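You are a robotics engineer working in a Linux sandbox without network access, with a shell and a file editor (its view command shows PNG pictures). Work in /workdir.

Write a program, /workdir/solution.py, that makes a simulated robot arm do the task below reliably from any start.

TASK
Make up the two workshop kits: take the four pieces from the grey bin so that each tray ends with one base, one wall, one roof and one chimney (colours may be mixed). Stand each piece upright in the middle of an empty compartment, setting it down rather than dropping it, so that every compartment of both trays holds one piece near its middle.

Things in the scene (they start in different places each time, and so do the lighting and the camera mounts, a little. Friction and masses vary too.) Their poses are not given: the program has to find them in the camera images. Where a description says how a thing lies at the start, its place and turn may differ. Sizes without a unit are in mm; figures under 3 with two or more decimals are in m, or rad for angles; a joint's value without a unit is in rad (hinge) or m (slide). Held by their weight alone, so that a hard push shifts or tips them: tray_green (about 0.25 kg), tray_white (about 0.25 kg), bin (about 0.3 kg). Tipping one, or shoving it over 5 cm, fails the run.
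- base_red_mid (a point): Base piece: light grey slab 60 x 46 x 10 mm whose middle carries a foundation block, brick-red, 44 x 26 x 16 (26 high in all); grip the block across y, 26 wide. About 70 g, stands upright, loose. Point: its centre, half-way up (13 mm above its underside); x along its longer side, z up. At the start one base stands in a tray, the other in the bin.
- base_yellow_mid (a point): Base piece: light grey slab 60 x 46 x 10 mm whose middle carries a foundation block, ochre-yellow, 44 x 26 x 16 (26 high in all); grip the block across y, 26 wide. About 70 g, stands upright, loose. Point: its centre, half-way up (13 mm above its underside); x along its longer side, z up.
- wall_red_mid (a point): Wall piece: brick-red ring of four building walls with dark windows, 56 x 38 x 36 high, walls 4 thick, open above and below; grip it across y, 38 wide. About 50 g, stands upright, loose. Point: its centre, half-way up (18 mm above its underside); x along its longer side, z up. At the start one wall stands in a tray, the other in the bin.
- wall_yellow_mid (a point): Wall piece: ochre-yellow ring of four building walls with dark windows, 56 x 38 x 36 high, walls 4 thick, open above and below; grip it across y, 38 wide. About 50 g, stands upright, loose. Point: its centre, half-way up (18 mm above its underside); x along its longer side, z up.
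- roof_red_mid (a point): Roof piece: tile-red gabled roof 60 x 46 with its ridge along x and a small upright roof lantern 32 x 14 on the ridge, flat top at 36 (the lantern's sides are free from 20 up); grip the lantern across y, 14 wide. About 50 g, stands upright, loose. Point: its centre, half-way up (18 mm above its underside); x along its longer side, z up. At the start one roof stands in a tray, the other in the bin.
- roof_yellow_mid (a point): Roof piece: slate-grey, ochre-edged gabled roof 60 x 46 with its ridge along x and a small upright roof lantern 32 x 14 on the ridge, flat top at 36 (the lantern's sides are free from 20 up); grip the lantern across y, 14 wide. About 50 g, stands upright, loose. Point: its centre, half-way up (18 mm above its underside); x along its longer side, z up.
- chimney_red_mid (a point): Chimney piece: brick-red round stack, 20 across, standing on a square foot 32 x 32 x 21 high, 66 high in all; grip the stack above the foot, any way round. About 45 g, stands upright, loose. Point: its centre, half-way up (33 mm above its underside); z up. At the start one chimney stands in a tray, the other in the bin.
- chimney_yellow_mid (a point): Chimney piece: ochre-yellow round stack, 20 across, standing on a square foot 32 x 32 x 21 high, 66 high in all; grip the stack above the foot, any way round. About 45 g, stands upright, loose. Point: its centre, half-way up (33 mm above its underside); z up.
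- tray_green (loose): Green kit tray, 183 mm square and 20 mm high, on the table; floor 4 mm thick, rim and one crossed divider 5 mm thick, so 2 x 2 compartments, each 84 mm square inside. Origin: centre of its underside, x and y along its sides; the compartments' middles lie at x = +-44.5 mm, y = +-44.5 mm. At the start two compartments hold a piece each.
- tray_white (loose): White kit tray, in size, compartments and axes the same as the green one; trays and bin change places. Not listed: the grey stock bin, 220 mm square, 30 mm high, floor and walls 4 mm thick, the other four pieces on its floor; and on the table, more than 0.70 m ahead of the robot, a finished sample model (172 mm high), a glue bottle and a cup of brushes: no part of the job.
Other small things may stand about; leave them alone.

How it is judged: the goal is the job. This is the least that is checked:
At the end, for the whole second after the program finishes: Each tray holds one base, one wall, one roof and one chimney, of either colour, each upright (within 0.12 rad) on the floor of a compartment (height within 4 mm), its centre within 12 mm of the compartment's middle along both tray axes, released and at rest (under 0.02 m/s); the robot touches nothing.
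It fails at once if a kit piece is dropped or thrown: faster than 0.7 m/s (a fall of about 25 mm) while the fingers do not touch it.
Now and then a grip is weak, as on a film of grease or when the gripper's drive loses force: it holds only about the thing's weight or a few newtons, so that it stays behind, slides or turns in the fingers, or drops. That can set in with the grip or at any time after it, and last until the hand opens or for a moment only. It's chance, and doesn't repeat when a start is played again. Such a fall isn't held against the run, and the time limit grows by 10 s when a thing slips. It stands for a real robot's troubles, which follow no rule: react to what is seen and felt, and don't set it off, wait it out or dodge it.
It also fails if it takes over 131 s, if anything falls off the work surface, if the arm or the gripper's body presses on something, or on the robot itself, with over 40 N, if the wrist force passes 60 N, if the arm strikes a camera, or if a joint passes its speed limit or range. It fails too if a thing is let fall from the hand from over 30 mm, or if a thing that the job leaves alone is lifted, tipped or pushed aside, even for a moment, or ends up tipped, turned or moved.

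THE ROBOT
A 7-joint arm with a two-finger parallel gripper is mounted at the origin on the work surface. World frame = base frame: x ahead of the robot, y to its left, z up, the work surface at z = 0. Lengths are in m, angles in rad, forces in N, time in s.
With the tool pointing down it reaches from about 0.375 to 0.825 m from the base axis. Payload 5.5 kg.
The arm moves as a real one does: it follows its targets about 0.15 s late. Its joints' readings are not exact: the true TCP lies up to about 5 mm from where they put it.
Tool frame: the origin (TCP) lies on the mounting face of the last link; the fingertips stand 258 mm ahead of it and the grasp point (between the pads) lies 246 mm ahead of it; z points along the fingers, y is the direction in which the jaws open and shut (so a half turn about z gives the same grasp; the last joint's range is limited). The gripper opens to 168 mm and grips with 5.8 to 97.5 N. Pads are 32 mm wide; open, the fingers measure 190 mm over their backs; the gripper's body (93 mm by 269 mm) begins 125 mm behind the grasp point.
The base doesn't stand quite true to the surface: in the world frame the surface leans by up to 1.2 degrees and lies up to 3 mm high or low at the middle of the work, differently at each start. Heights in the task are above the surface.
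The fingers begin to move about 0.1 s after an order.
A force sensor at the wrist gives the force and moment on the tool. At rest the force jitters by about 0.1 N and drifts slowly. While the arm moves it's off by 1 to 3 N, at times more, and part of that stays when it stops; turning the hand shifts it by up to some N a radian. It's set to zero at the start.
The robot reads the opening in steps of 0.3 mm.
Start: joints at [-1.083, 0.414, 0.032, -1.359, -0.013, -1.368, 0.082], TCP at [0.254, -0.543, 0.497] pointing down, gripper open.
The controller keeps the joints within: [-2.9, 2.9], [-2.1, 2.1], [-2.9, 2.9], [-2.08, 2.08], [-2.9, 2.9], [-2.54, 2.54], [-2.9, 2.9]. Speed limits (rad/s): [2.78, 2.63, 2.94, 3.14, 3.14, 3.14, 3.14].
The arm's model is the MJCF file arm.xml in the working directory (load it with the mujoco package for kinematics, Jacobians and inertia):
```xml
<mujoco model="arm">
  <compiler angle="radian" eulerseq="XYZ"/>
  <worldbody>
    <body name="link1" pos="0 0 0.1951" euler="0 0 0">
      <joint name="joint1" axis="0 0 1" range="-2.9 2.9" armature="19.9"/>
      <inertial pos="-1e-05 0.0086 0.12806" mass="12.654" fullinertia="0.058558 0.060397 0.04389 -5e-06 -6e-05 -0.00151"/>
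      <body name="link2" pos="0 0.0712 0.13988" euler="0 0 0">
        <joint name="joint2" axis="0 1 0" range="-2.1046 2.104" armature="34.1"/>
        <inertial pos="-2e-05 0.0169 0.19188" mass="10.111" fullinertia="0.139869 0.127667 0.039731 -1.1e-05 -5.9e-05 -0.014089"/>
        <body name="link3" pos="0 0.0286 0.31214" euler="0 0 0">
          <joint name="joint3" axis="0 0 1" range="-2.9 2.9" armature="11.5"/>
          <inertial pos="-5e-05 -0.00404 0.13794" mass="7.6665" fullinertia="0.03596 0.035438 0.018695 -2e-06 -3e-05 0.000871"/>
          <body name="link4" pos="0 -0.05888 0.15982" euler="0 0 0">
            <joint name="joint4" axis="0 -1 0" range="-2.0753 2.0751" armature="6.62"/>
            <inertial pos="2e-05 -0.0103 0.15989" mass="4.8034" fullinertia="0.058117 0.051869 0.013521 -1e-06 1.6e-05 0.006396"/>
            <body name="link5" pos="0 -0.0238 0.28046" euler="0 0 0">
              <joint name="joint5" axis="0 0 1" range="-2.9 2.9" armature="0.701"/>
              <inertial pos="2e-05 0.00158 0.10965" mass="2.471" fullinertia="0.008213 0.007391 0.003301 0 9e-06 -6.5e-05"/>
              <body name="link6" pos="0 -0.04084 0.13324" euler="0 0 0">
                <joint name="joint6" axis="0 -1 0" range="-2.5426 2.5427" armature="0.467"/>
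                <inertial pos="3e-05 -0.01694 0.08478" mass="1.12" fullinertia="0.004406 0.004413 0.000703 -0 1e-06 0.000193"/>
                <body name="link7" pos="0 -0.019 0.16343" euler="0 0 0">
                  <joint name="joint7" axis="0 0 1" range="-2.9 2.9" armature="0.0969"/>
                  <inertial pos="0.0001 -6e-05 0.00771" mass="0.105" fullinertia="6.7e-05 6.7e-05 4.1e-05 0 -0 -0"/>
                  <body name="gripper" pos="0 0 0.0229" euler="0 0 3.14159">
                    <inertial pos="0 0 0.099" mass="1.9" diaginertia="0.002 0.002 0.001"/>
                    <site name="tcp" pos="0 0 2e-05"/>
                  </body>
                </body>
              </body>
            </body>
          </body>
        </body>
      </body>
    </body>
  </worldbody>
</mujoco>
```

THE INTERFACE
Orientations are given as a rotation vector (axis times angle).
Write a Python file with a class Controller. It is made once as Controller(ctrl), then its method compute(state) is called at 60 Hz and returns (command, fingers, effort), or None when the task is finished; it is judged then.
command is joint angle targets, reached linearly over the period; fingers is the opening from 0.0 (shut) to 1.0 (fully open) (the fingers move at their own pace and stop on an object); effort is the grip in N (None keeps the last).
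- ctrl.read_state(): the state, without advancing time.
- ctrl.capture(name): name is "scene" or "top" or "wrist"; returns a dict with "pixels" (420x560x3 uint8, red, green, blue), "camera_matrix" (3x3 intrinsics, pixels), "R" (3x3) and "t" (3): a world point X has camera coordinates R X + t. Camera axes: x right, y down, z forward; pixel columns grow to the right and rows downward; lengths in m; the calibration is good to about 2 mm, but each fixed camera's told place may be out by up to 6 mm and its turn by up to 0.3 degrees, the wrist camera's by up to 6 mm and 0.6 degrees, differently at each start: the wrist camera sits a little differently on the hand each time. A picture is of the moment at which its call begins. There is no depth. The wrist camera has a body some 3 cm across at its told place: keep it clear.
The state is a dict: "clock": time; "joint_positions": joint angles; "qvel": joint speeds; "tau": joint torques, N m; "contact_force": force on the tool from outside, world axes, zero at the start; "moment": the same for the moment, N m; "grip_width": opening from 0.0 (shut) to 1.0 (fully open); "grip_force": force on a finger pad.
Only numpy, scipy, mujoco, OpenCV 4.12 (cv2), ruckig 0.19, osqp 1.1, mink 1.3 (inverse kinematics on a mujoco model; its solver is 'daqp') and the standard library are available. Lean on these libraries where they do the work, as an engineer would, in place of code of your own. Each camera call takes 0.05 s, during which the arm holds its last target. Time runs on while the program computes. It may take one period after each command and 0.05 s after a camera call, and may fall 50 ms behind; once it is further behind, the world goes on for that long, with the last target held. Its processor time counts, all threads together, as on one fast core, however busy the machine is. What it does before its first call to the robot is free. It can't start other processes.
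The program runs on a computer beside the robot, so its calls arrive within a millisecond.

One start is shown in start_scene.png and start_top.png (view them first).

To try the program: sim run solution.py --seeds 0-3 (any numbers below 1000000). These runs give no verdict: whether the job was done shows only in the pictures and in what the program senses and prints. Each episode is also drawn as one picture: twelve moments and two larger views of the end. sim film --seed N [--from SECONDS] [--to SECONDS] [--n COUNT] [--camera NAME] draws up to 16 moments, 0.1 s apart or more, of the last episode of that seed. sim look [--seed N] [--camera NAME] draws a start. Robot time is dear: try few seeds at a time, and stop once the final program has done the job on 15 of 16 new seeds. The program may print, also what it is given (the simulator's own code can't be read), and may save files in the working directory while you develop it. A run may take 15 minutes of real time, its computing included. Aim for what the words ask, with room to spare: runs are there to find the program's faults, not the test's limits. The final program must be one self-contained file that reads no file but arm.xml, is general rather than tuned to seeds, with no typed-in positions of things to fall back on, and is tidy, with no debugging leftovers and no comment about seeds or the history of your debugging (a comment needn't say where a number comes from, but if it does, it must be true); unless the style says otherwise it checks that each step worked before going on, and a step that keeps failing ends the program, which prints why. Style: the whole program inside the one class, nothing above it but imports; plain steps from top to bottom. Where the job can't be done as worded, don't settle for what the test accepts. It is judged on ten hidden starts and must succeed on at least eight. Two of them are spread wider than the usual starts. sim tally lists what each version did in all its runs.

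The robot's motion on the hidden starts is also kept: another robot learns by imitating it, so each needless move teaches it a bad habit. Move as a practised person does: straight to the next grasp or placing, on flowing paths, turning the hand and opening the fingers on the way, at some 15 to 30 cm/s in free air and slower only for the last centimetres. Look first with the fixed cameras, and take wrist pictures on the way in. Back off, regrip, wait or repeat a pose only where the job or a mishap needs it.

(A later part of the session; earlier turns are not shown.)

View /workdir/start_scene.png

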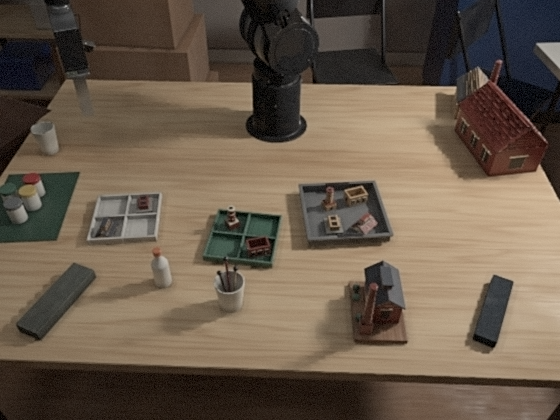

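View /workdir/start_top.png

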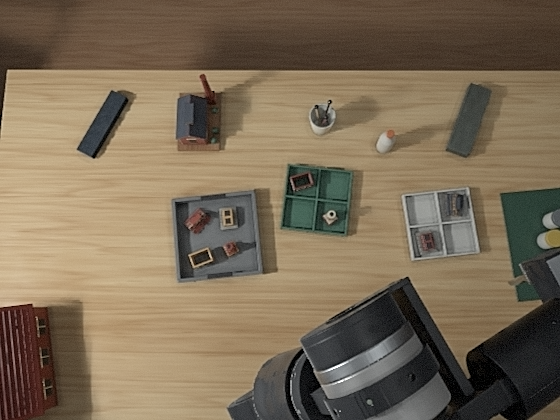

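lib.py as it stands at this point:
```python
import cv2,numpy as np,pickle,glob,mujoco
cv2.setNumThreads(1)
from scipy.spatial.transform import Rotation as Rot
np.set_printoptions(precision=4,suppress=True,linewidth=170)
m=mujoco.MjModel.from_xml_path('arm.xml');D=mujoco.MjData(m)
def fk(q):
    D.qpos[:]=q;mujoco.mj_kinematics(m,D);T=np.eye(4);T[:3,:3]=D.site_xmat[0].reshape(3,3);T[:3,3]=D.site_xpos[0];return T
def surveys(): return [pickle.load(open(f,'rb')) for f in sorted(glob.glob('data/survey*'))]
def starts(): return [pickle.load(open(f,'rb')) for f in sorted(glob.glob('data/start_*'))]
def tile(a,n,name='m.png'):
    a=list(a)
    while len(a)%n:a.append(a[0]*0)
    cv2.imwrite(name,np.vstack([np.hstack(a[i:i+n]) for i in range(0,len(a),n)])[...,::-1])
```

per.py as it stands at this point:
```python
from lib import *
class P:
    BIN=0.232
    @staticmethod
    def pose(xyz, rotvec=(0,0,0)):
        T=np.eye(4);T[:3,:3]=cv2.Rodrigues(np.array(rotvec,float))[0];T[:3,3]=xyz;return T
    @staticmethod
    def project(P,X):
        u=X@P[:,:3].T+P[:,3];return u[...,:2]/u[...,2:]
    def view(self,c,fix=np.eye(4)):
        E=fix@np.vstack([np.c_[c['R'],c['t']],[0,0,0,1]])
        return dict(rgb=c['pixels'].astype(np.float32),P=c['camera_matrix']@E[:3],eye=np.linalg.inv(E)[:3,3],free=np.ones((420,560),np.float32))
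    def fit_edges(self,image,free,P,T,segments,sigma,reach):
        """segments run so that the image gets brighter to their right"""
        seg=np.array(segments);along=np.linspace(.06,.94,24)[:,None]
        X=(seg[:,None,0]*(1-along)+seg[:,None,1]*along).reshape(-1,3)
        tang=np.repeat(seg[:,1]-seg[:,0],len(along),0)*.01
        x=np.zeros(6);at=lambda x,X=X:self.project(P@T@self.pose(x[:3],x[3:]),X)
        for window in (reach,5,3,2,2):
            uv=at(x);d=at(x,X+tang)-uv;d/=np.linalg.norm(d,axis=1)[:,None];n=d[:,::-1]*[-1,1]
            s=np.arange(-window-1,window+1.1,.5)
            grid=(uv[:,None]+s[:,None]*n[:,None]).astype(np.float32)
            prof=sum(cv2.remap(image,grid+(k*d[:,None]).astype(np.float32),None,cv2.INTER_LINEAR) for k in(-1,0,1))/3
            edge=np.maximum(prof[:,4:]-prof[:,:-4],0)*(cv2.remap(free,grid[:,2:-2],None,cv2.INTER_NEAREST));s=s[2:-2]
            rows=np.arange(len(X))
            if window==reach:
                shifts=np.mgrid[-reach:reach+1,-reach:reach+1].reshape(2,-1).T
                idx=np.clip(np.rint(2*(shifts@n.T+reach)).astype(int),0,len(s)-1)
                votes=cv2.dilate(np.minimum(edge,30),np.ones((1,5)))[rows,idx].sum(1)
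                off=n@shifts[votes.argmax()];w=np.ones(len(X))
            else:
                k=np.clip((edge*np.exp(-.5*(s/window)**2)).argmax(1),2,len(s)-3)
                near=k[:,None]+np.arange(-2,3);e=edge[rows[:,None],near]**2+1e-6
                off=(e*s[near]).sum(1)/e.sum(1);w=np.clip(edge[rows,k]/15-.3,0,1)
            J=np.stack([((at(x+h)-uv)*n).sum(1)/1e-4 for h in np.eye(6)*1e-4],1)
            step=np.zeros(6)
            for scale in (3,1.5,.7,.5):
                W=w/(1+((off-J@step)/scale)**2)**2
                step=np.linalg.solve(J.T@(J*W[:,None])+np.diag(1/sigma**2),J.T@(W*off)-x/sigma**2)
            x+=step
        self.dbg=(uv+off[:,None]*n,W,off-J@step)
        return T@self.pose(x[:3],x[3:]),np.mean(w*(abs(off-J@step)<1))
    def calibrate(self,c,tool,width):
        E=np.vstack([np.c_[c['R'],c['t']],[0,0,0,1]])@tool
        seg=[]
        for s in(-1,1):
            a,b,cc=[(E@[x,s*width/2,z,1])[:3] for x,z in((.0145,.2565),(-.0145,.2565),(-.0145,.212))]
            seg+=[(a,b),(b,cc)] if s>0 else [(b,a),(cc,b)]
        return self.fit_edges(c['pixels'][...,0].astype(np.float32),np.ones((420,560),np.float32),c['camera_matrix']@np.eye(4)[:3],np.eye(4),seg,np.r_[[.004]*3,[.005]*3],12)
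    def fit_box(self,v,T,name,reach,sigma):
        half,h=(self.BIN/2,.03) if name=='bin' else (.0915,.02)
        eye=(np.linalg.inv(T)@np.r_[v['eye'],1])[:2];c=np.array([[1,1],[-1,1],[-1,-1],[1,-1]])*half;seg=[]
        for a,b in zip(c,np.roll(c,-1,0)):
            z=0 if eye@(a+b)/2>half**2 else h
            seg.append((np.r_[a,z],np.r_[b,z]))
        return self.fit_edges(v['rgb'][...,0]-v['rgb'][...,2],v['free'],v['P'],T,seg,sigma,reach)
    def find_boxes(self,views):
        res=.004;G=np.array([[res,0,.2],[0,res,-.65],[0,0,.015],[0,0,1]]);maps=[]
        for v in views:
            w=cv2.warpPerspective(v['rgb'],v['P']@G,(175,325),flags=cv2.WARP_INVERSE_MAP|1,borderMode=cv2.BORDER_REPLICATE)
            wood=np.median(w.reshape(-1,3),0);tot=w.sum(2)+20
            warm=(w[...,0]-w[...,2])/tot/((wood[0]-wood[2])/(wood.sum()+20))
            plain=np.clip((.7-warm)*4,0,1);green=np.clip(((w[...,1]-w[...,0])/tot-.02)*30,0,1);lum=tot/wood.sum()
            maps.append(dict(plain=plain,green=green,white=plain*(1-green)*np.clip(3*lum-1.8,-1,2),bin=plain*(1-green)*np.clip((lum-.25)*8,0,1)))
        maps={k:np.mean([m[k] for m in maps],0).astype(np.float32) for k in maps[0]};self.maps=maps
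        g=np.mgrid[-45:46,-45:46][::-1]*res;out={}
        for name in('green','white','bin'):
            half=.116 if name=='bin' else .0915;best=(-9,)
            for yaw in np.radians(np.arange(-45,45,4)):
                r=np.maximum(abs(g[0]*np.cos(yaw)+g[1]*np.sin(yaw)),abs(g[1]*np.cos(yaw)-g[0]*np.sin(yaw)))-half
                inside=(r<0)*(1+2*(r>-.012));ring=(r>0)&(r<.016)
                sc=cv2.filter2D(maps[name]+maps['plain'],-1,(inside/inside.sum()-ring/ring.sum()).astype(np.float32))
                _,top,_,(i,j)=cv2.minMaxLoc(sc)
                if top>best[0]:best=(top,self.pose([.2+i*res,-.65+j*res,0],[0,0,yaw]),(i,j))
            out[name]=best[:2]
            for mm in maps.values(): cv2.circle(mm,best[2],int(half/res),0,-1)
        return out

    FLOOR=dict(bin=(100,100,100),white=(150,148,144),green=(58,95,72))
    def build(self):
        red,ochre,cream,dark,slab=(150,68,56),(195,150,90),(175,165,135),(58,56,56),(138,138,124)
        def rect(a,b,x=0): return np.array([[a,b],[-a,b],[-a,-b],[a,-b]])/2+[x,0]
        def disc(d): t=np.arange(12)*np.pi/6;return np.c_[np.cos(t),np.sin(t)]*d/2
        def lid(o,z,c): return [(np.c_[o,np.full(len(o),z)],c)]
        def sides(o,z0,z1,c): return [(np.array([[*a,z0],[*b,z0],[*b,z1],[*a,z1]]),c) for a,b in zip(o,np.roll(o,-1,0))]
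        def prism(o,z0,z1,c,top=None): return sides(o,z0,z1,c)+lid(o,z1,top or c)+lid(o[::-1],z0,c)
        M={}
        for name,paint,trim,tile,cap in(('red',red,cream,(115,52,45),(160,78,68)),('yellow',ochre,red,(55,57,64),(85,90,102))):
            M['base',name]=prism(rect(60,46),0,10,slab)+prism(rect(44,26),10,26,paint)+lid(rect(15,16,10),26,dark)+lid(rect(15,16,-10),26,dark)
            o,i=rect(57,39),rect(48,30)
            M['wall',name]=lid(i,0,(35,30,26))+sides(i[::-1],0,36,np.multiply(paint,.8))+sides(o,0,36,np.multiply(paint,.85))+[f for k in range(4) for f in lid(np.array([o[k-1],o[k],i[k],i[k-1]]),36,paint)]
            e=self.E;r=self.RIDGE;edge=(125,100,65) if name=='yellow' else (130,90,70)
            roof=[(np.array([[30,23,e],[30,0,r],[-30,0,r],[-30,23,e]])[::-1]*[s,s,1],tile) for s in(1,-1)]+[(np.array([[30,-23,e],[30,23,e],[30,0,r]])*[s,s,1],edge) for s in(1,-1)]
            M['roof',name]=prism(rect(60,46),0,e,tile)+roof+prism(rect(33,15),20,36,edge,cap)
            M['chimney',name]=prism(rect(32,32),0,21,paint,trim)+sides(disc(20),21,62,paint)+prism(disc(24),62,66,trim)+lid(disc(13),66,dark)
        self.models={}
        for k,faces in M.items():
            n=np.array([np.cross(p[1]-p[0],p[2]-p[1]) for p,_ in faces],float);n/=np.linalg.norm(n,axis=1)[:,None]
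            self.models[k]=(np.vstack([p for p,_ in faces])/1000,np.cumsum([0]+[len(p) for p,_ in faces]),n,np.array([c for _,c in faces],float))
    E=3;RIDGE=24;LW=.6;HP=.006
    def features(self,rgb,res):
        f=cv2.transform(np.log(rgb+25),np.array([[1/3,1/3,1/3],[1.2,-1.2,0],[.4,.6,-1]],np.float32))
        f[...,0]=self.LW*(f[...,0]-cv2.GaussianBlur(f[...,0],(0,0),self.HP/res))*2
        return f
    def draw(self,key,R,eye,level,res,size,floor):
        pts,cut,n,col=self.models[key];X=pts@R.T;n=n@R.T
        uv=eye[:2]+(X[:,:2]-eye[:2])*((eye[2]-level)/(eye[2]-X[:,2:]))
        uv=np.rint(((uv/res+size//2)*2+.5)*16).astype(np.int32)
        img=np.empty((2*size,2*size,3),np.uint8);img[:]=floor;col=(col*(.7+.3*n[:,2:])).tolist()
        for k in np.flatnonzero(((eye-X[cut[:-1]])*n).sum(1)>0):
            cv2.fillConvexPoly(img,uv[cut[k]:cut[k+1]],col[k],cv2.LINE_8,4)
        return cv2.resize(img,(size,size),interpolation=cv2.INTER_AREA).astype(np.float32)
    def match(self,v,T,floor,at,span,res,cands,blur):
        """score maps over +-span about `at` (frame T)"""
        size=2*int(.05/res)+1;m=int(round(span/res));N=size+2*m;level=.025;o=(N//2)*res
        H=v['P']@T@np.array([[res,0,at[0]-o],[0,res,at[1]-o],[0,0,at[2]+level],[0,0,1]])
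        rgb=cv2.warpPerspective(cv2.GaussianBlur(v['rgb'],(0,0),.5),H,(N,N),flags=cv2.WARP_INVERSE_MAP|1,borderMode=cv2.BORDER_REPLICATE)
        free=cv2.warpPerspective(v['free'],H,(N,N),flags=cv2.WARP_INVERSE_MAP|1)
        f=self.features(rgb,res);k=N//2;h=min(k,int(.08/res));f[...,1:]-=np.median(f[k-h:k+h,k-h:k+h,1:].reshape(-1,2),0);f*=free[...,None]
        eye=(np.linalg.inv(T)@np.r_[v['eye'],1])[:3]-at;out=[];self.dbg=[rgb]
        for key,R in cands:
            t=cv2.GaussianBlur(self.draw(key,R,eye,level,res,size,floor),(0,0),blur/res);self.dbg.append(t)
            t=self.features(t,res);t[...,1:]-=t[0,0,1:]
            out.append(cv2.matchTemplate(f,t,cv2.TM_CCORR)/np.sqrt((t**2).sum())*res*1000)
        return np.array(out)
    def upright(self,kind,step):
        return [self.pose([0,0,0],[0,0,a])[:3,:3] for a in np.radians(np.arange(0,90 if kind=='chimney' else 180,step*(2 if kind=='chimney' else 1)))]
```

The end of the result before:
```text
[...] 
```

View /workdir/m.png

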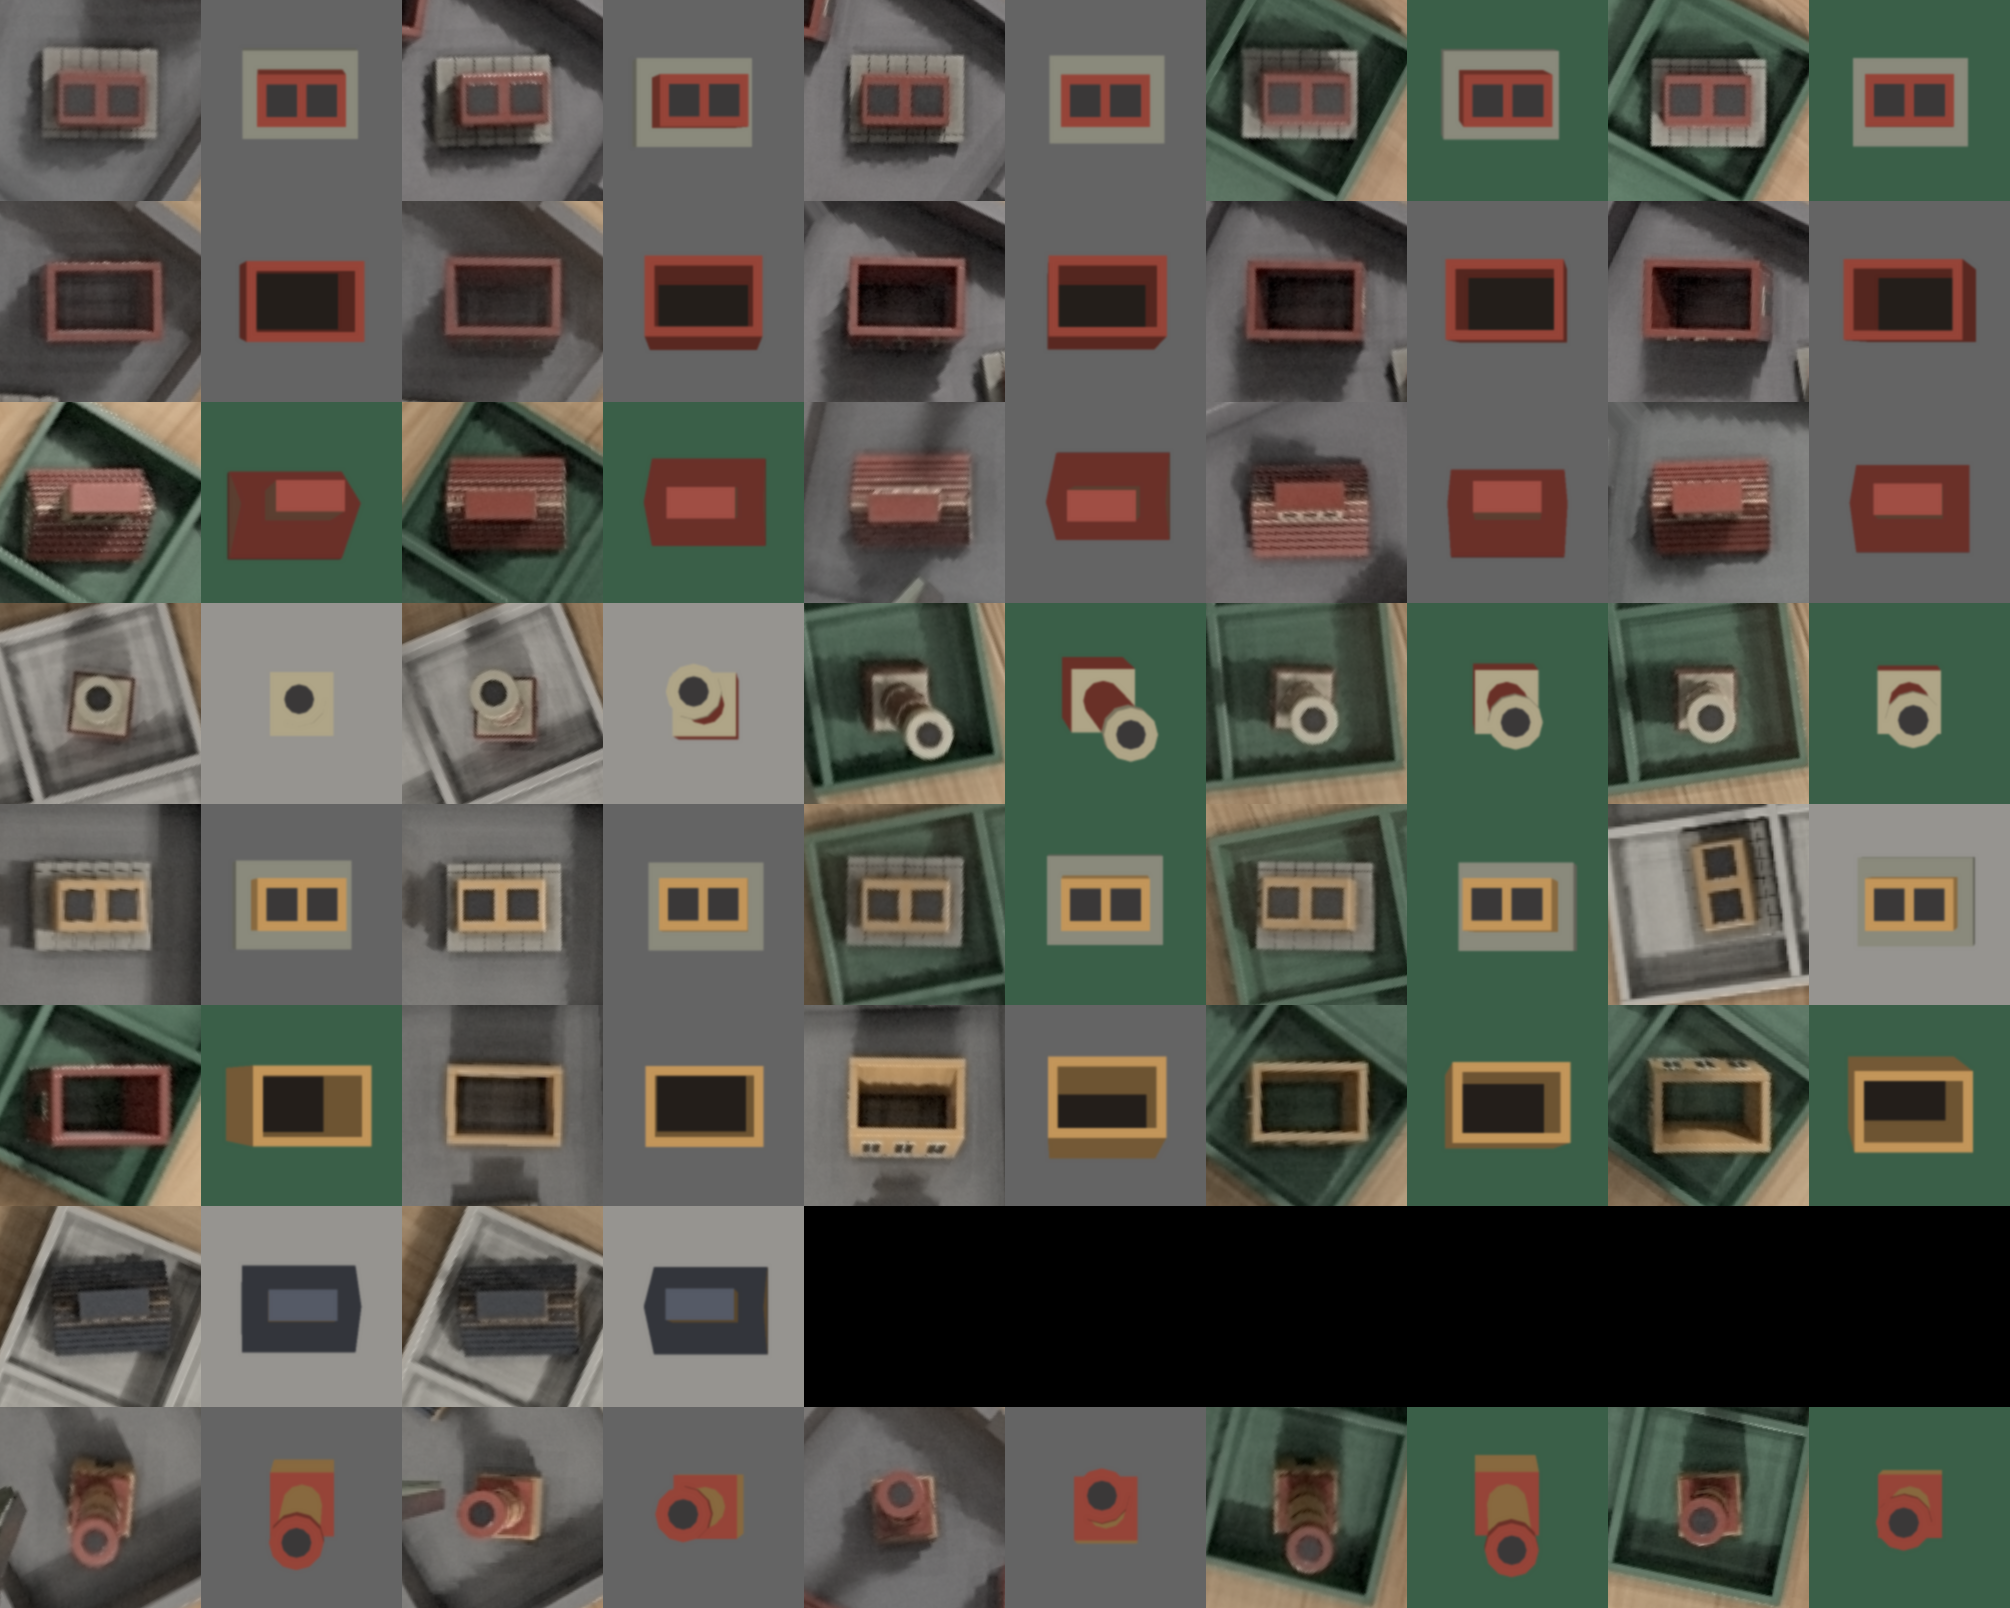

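```bash
cd /workdir; python - <<'E'
s=open('per.py').read()
s=s[:s.index("    FLOOR=")]
s=s.replace("from lib import *","from lib import *\nfrom scipy import fft\nimport itertools")
s+='''
    FLOOR=dict(bin=(92,91,91),white=(135,133,129),green=(52,82,62))
    def build(self):
        red,ochre,cream,dark,slab=(135,72,63),(180,142,92),(168,160,136),(66,63,62),(132,130,118)
        def rect(a,b,x=0): return np.array([[a,b],[-a,b],[-a,-b],[a,-b]])/2+[x,0]
        def disc(d): t=np.arange(12)*np.pi/6;return np.c_[np.cos(t),np.sin(t)]*d/2
        def lid(o,z,c): return [(np.c_[o,np.full(len(o),z)],c)]
        def sides(o,z0,z1,c): return [(np.array([[*a,z0],[*b,z0],[*b,z1],[*a,z1]]),c) for a,b in zip(o,np.roll(o,-1,0))]
        def prism(o,z0,z1,c,top=None): return sides(o,z0,z1,c)+lid(o,z1,top or c)+lid(o[::-1],z0,c)
        M={}
        for name,paint,trim,tile,cap,edge in(('red',red,cream,(112,58,50),(145,78,68),(125,85,68)),('yellow',ochre,red,(56,57,63),(80,83,93),(92,78,60))):
            M['base',name]=prism(rect(59,45),0,10,slab)+prism(rect(44,26),10,26,paint)+lid(rect(15,16,10),26,dark)+lid(rect(15,16,-10),26,dark)
            o,i=rect(56,38),rect(48,30)
            M['wall',name]=lid(i,0,(0,0,0))+sides(i[::-1],0,36,paint)+sides(o,0,36,paint)+[f for k in range(4) for f in lid(np.array([o[k-1],o[k],i[k],i[k-1]]),36,paint)]
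            e=3;r=24;roof=[]
            for s in(1,-1):
                ys=np.linspace(23,0,12)
                for k,(a,b) in enumerate(zip(ys,ys[1:])):
                    za,zb=r-(r-e)*a/23,r-(r-e)*b/23
                    roof.append((np.array([[30,a,za],[-30,a,za],[-30,b,zb],[30,b,zb]])*[s,s,1],np.multiply(edge if k>7 else tile,1+self.STRIPE*(-1)**k)))
                roof.append((np.array([[30,-23,e],[30,23,e],[30,0,r]])*[s,s,1],edge))
            M['roof',name]=prism(rect(60,46),0,e,tile)+roof+prism(rect(33,15),20,36,edge,cap)
            M['chimney',name]=prism(rect(32,32),0,21,paint)+lid(rect(28,28),21,trim)+sides(disc(20),21,62,paint)+prism(disc(22),62,66,trim)+lid(disc(12),66,dark)
        self.models={}
        for k,faces in M.items():
            n=np.array([np.cross(p[1]-p[0],p[2]-p[1]) for p,_ in faces],float);n/=np.linalg.norm(n,axis=1)[:,None]
            self.models[k]=(np.vstack([p for p,_ in faces])/1000,np.cumsum([0]+[len(p) for p,_ in faces]),n,np.array([c for _,c in faces],float))
    LW=1.2;HP=.006;CH=.7;OW=.2;SAT=.08;STRIPE=.15;BW=1;PX=.5
    def features(self,rgb,res):
        f=cv2.transform(cv2.log(rgb+25),np.array([[1/3,1/3,1/3],[1.2,-1.2,0],[.4*self.BW,.6*self.BW,-self.BW]],np.float32))
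        gx,gy=cv2.Sobel(f,-1,1,0,scale=.25),cv2.Sobel(f,-1,0,1,scale=.25)
        one=np.ones((1,3),np.float32);xx,yy,xy=(cv2.transform(g,one) for g in(gx*gx,gy*gy,gx*gy))
        k=self.OW/(xx+yy+self.SAT**2)
        w=2*round(self.HP*1.7/res)+1
        hp=(f-cv2.blur(f,(w,w))*np.float32([1,self.CH,self.CH]))*np.float32([self.LW,1,1])
        return np.stack([*cv2.split(hp),cv2.blur((xx-yy)*k,(3,3)),cv2.blur(2*xy*k,(3,3))])
    def draw(self,key,R,eye,level,res,size,floor):
        pts,cut,n,col=self.models[key];X=pts@R.T;n=n@R.T
        uv=eye[:2]+(X[:,:2]-eye[:2])*((eye[2]-level)/(eye[2]-X[:,2:]))
        uv=np.rint(((uv/res+size//2)*3+1)*16).astype(np.int32)
        img=cv2.merge([np.full((3*size,3*size),c,np.uint8) for c in floor]);col=np.where(col>0,col*(.65+.35*n[:,2:]),np.multiply(floor,.45)).tolist()
        for k in np.flatnonzero(((eye-X[cut[:-1]])*n).sum(1)>0):
            cv2.fillConvexPoly(img,uv[cut[k]:cut[k+1]],col[k],cv2.LINE_8,4)
        return cv2.resize(img,(size,size),interpolation=cv2.INTER_AREA).astype(np.float32)
    def match(self,v,T,floor,at,span,res,cands,blur):
        size=2*int(.05/res)+1;m=int(round(span/res));N=fft.next_fast_len(size+2*m,True);level=.028;o=(size//2+m)*res
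        H=v['P']@T@np.array([[res,0,at[0]-o],[0,res,at[1]-o],[0,0,at[2]+level],[0,0,1]])
        rgb=cv2.warpPerspective(cv2.GaussianBlur(v['rgb'],(0,0),self.PX),H,(N,N),flags=cv2.WARP_INVERSE_MAP|1,borderMode=cv2.BORDER_REPLICATE)
        free=cv2.warpPerspective(v['free'],H,(N,N),flags=cv2.WARP_INVERSE_MAP|1)
        f=self.features(rgb,res);k=size//2+m;h=min(k,int(.08/res));f[:3]-=np.median(f[:3,k-h:k+h,k-h:k+h].reshape(3,-1),1)[:,None,None];f*=free
        F=fft.rfft2(f)
        eye=(np.linalg.inv(T)@np.r_[v['eye'],1])[:3]-at;out=[];self.dbg=[rgb]
        for key,R in cands:
            t=cv2.GaussianBlur(self.draw(key,R,eye,level,res,size,floor),(0,0),blur/res);self.dbg.append(t)
            t=self.features(t,res);t-=np.median(t[:,::size-1,::size-1].reshape(5,-1),1)[:,None,None]
            out.append(fft.irfft2((F*fft.rfft2(t,(N,N)).conj()).sum(0),(N,N))[:2*m+1,:2*m+1]/np.sqrt((t**2).sum())*res*1000)
        return np.array(out)
    def upright(self,kind,step):
        return [self.pose([0,0,0],[0,0,a])[:3,:3] for a in np.radians(np.arange(0,90 if kind=='chimney' else 180,step*(2 if kind=='chimney' else 1)))]
'''
open('per.py','w').write(s)
E
cat > ev.py <<'E'
from per import *
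import time,sys
from multiprocessing import Pool
K=['base','wall','roof','chimney']
D_=starts()
def prep(d):
    p=P();vs=[p.view(d[n]) for n in('top','scene')];B=p.find_boxes(vs)
    return {n:[p.fit_box(v,T,n,6,np.array([.02,.02,.001,.001,.001,.1])) for v in vs] for n,(sc,T) in B.items()}
def one(a):
    i,par=a;d=D_[i];p=P();p.WS=.6;p.RES=.0025;p.BL=.0015;p.__dict__.update(par);p.build();vs=[p.view(d[n]) for n in('top','scene')]
    cands=[(k,R) for k in p.models for R in p.upright(k[0],18)];t=time.time();tab={};ims={}
    for n,fits in BX[i].items():
        S=0
        for v,(T,s),w in list(zip(vs,fits,(1,p.WS)))[::-1]:
            if w:S=S+w*p.match(v,T,p.FLOOR[n],np.array([0,0,.004]),.07,p.RES,cands,p.BL)
        ims[n]=p.dbg[0].astype(np.uint8)
        g=np.linspace(-.07,.07,S.shape[1])
        for sx,sy in itertools.product((-1,1),(-1,1)):
            r=.026 if n=='bin' else .013
            Q=S*((abs(g-sy*.0445)<r)[:,None]&(abs(g-sx*.0445)<r))
            for k in p.models:
                js=[j for j,c in enumerate(cands) if c[0]==k];j,y,x=np.unravel_index(Q[js].argmax(),Q[js].shape)
                tab[n,sx,sy,k]=(Q[js[j],y,x],g[x],g[y],cands[js[j]][1])
    sp=list(itertools.product((-1,1),(-1,1)));res=[]
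    sc=lambda n,s,k:max(tab[(n,*s,(k,c))][0] for c in('red','yellow'))
    tr=[(n,s) for n in('green','white') for s in sp];tb={(n,s,k):sc(n,s,k) for n in BX[i] for s in sp for k in K}
    A=sorted([(sum(tb[n,s,k] for (n,s),k in zip(pm,K)),pm) for pm in itertools.permutations(tr,4) if sum(n=='green' for n,s in pm)==2])[::-1]
    Bn=sorted([(sum(tb[n,s,k] for (n,s),k in zip(pm,K)),pm) for pm in itertools.permutations([('bin',s) for s in sp],4)])[::-1]
    pcs=[]
    for pm in(A[0][1],Bn[0][1]):
        for (n,s),k in zip(pm,K):
            c=max(('red','yellow'),key=lambda c:tab[(n,*s,(k,c))][0]);pcs.append((n,k,c,*tab[(n,*s,(k,c))]))
    return (A[0][0]-A[1][0])/A[0][0],(Bn[0][0]-Bn[1][0])/Bn[0][0],(A[0][1],Bn[0][1]),pcs,ims,time.time()-t
if __name__=='__main__':
  BX=[prep(d) for d in D_]
  for b in BX: print(' '.join('%s %s %.2f %.2f'%(n,f[0][0][:2,3].round(3),f[0][1],f[1][1]) for n,f in b.items()))
  with Pool(4) as pool:
    ref=None
    for par in [{}]+eval(sys.argv[1]):
        R=pool.map(one,[(i,par) for i in range(len(D_))]);ref=ref or R
        print(par,'tray',np.sort([r[0] for r in R])[[0,1,2,16]].round(3),'bin',np.sort([r[1] for r in R])[[0,1,2,16]].round(3),'diff',sum(a[2]!=b[2] for a,b in zip(R,ref)),'colour clash',sum(r[3][k][2]==r[3][k+4][2] for r in R for k in range(4)),'t %.2f'%R[0][5],flush=True)
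  out=[]
  for r in ref:
    for n,im in r[4].items():
        im=cv2.resize(im,None,fx=2,fy=2,interpolation=2)
        for b,k,c,s,x,y,R in r[3]:
            if b==n:
                u=np.array([x,y])/.00125+97;cv2.line(im,tuple((u-R[:2,0]*20).astype(int).tolist()),tuple((u+R[:2,0]*20).astype(int).tolist()),(0,255,255));cv2.putText(im,k[0]+c[0]+'%d'%s,(int(u[0])-15,int(u[1])-22),0,.45,(255,255,0))
        out.append(im)
  tile(out,9)
E
export OMP_NUM_THREADS=1 OPENBLAS_NUM_THREADS=1; python ev.py "[{'WS':0},{'WS':1},{'OW':0},{'OW':.4},{'CH':1},{'CH':.4},{'LW':.8},{'LW':1.8},{'HP':.003},{'HP':.01},{'BW':1.6},{'SAT':.16}]"
```

View /workdir/m.png

```text
green [ 0.456 -0.281] 0.98 0.85 white [0.562 0.013] 0.93 0.63 bin [0.469 0.366] 0.95 0.70
green [ 0.464 -0.234] 0.90 0.59 white [0.599 0.064] 0.95 0.50 bin [0.465 0.379] 0.96 0.48
green [0.503 0.332] 0.95 0.74 white [ 0.522 -0.27 ] 0.93 0.45 bin [0.59  0.035] 0.92 0.60
green [0.59 0.  ] 0.99 0.46 white [ 0.575 -0.29 ] 0.96 0.40 bin [0.57  0.303] 0.98 0.49
green [0.543 0.246] 0.99 0.63 white [ 0.521 -0.38 ] 0.89 0.32 bin [ 0.636 -0.063] 0.98 0.55
green [ 0.626 -0.042] 0.89 0.51 white [0.522 0.276] 0.73 0.28 bin [ 0.553 -0.334] 0.83 0.54
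green [0.595 0.046] 0.91 0.76 white [0.562 0.353] 0.77 0.46 bin [ 0.512 -0.289] 0.74 0.37
green [ 0.644 -0.091] 1.00 0.61 white [ 0.518 -0.381] 0.96 0.44 bin [0.539 0.241] 0.98 0.54
green [0.402 0.327] 0.94 0.57 white [ 0.471 -0.009] 0.84 0.37 bin [ 0.434 -0.326] 0.82 0.41
green [0.575 0.017] 0.99 0.80 white [ 0.536 -0.271] 0.88 0.60 bin [0.546 0.319] 0.83 0.64
green [0.565 0.06 ] 0.95 0.56 white [ 0.479 -0.285] 0.87 0.36 bin [0.51  0.341] 0.90 0.54
green [0.457 0.394] 0.99 0.88 white [0.607 0.089] 0.99 0.59 bin [ 0.46  -0.206] 0.85 0.67
green [0.46  0.372] 1.00 0.68 white [ 0.455 -0.24 ] 0.88 0.38 bin [0.556 0.053] 0.93 0.48
green [0.545 0.09 ] 0.96 0.86 white [0.445 0.391] 0.75 0.47 bin [ 0.481 -0.207] 0.79 0.56
green [0.475 0.308] 0.96 0.78 white [ 0.484 -0.336] 0.89 0.40 bin [ 0.556 -0.011] 0.94 0.61
green [0.59  0.046] 0.99 0.38 white [0.529 0.34 ] 0.94 0.29 bin [ 0.534 -0.245] 0.93 0.40
green [ 0.486 -0.287] 0.86 0.49 white [0.565 0.026] 0.77 0.35 bin [0.495 0.327] 0.84 0.46
green [ 0.388 -0.272] 0.83 0.79 white [0.465 0.023] 0.86 0.47 bin [0.371 0.333] 0.89 0.64
green [0.53  0.347] 0.97 0.62 white [ 0.54  -0.127] 0.82 0.37 bin [ 0.479 -0.422] 0.64 0.31
green [0.41 0.36] 0.94 0.78 white [ 0.424 -0.252] 0.70 0.39 bin [0.531 0.066] 0.92 0.61
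green [0.449 0.421] 0.96 0.66 white [0.569 0.112] 0.88 0.44 bin [ 0.459 -0.219] 0.77 0.56
green [ 0.567 -0.361] 0.99 0.71 white [ 0.653 -0.046] 0.92 0.46 bin [0.572 0.269] 0.86 0.59
green [0.534 0.352] 0.99 0.66 white [ 0.548 -0.247] 0.88 0.45 bin [0.597 0.067] 0.94 0.62
green [0.479 0.273] 0.93 0.76 white [ 0.553 -0.034] 0.80 0.50 bin [ 0.471 -0.383] 0.55 0.32
green [ 0.61  -0.025] 0.92 0.79 white [ 0.461 -0.334] 0.84 0.44 bin [0.51  0.285] 0.79 0.59
green [ 0.488 -0.31 ] 0.98 0.44 white [0.606 0.022] 0.91 0.33 bin [0.534 0.341] 0.94 0.39
green [0.443 0.288] 0.90 0.69 white [ 0.531 -0.027] 0.89 0.43 bin [ 0.405 -0.325] 0.64 0.42
green [0.568 0.064] 0.99 0.78 white [ 0.437 -0.273] 0.68 0.30 bin [0.432 0.382] 0.90 0.44
green [ 0.609 -0.013] 0.90 0.76 white [ 0.521 -0.326] 0.86 0.54 bin [0.527 0.284] 0.72 0.54
green [0.566 0.077] 0.93 0.75 white [0.456 0.387] 0.84 0.45 bin [ 0.446 -0.22 ] 0.86 0.52
green [0.563 0.048] 0.99 0.54 white [ 0.444 -0.276] 0.71 0.33 bin [0.458 0.347] 0.82 0.35
green [0.551 0.024] 0.98 0.70 white [ 0.505 -0.323] 0.89 0.49 bin [0.502 0.32 ] 0.90 0.58
{} tray [0.04  0.054 0.058 0.113] bin [0.119 0.123 0.125 0.169] diff 0 colour clash 43 t 0.81
{'WS': 0} tray [0.01  0.015 0.017 0.083] bin [0.075 0.081 0.092 0.134] diff 1 colour clash 34 t 0.38
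{'WS': 1} tray [0.036 0.06  0.063 0.112] bin [0.115 0.121 0.131 0.174] diff 0 colour clash 43 t 0.77
{'OW': 0} tray [0.012 0.026 0.034 0.095] bin [0.047 0.053 0.076 0.139] diff 0 colour clash 39 t 0.81
{'OW': 0.4} tray [0.054 0.058 0.063 0.12 ] bin [0.119 0.147 0.148 0.187] diff 0 colour clash 46 t 0.80
{'CH': 1} tray [0.028 0.032 0.04  0.103] bin [0.109 0.126 0.127 0.167] diff 0 colour clash 51 t 0.77
{'CH': 0.4} tray [0.036 0.038 0.05  0.087] bin [0.084 0.087 0.108 0.153] diff 0 colour clash 20 t 0.88
{'LW': 0.8} tray [0.052 0.056 0.057 0.113] bin [0.111 0.124 0.146 0.178] diff 0 colour clash 36 t 0.91
{'LW': 1.8} tray [0.021 0.029 0.034 0.103] bin [0.074 0.099 0.108 0.152] diff 0 colour clash 42 t 0.84
{'HP': 0.003} tray [0.025 0.047 0.051 0.098] bin [0.097 0.119 0.123 0.173] diff 0 colour clash 38 t 0.80
{'HP': 0.01} tray [0.057 0.057 0.064 0.107] bin [0.073 0.101 0.11  0.172] diff 0 colour clash 30 t 0.75
{'BW': 1.6} tray [0.047 0.05  0.057 0.117] bin [0.109 0.119 0.129 0.165] diff 0 colour clash 22 t 0.69
{'SAT': 0.16} tray [0.035 0.039 0.049 0.104] bin [0.084 0.091 0.111 0.157] diff 0 colour clash 39 t 0.75
```

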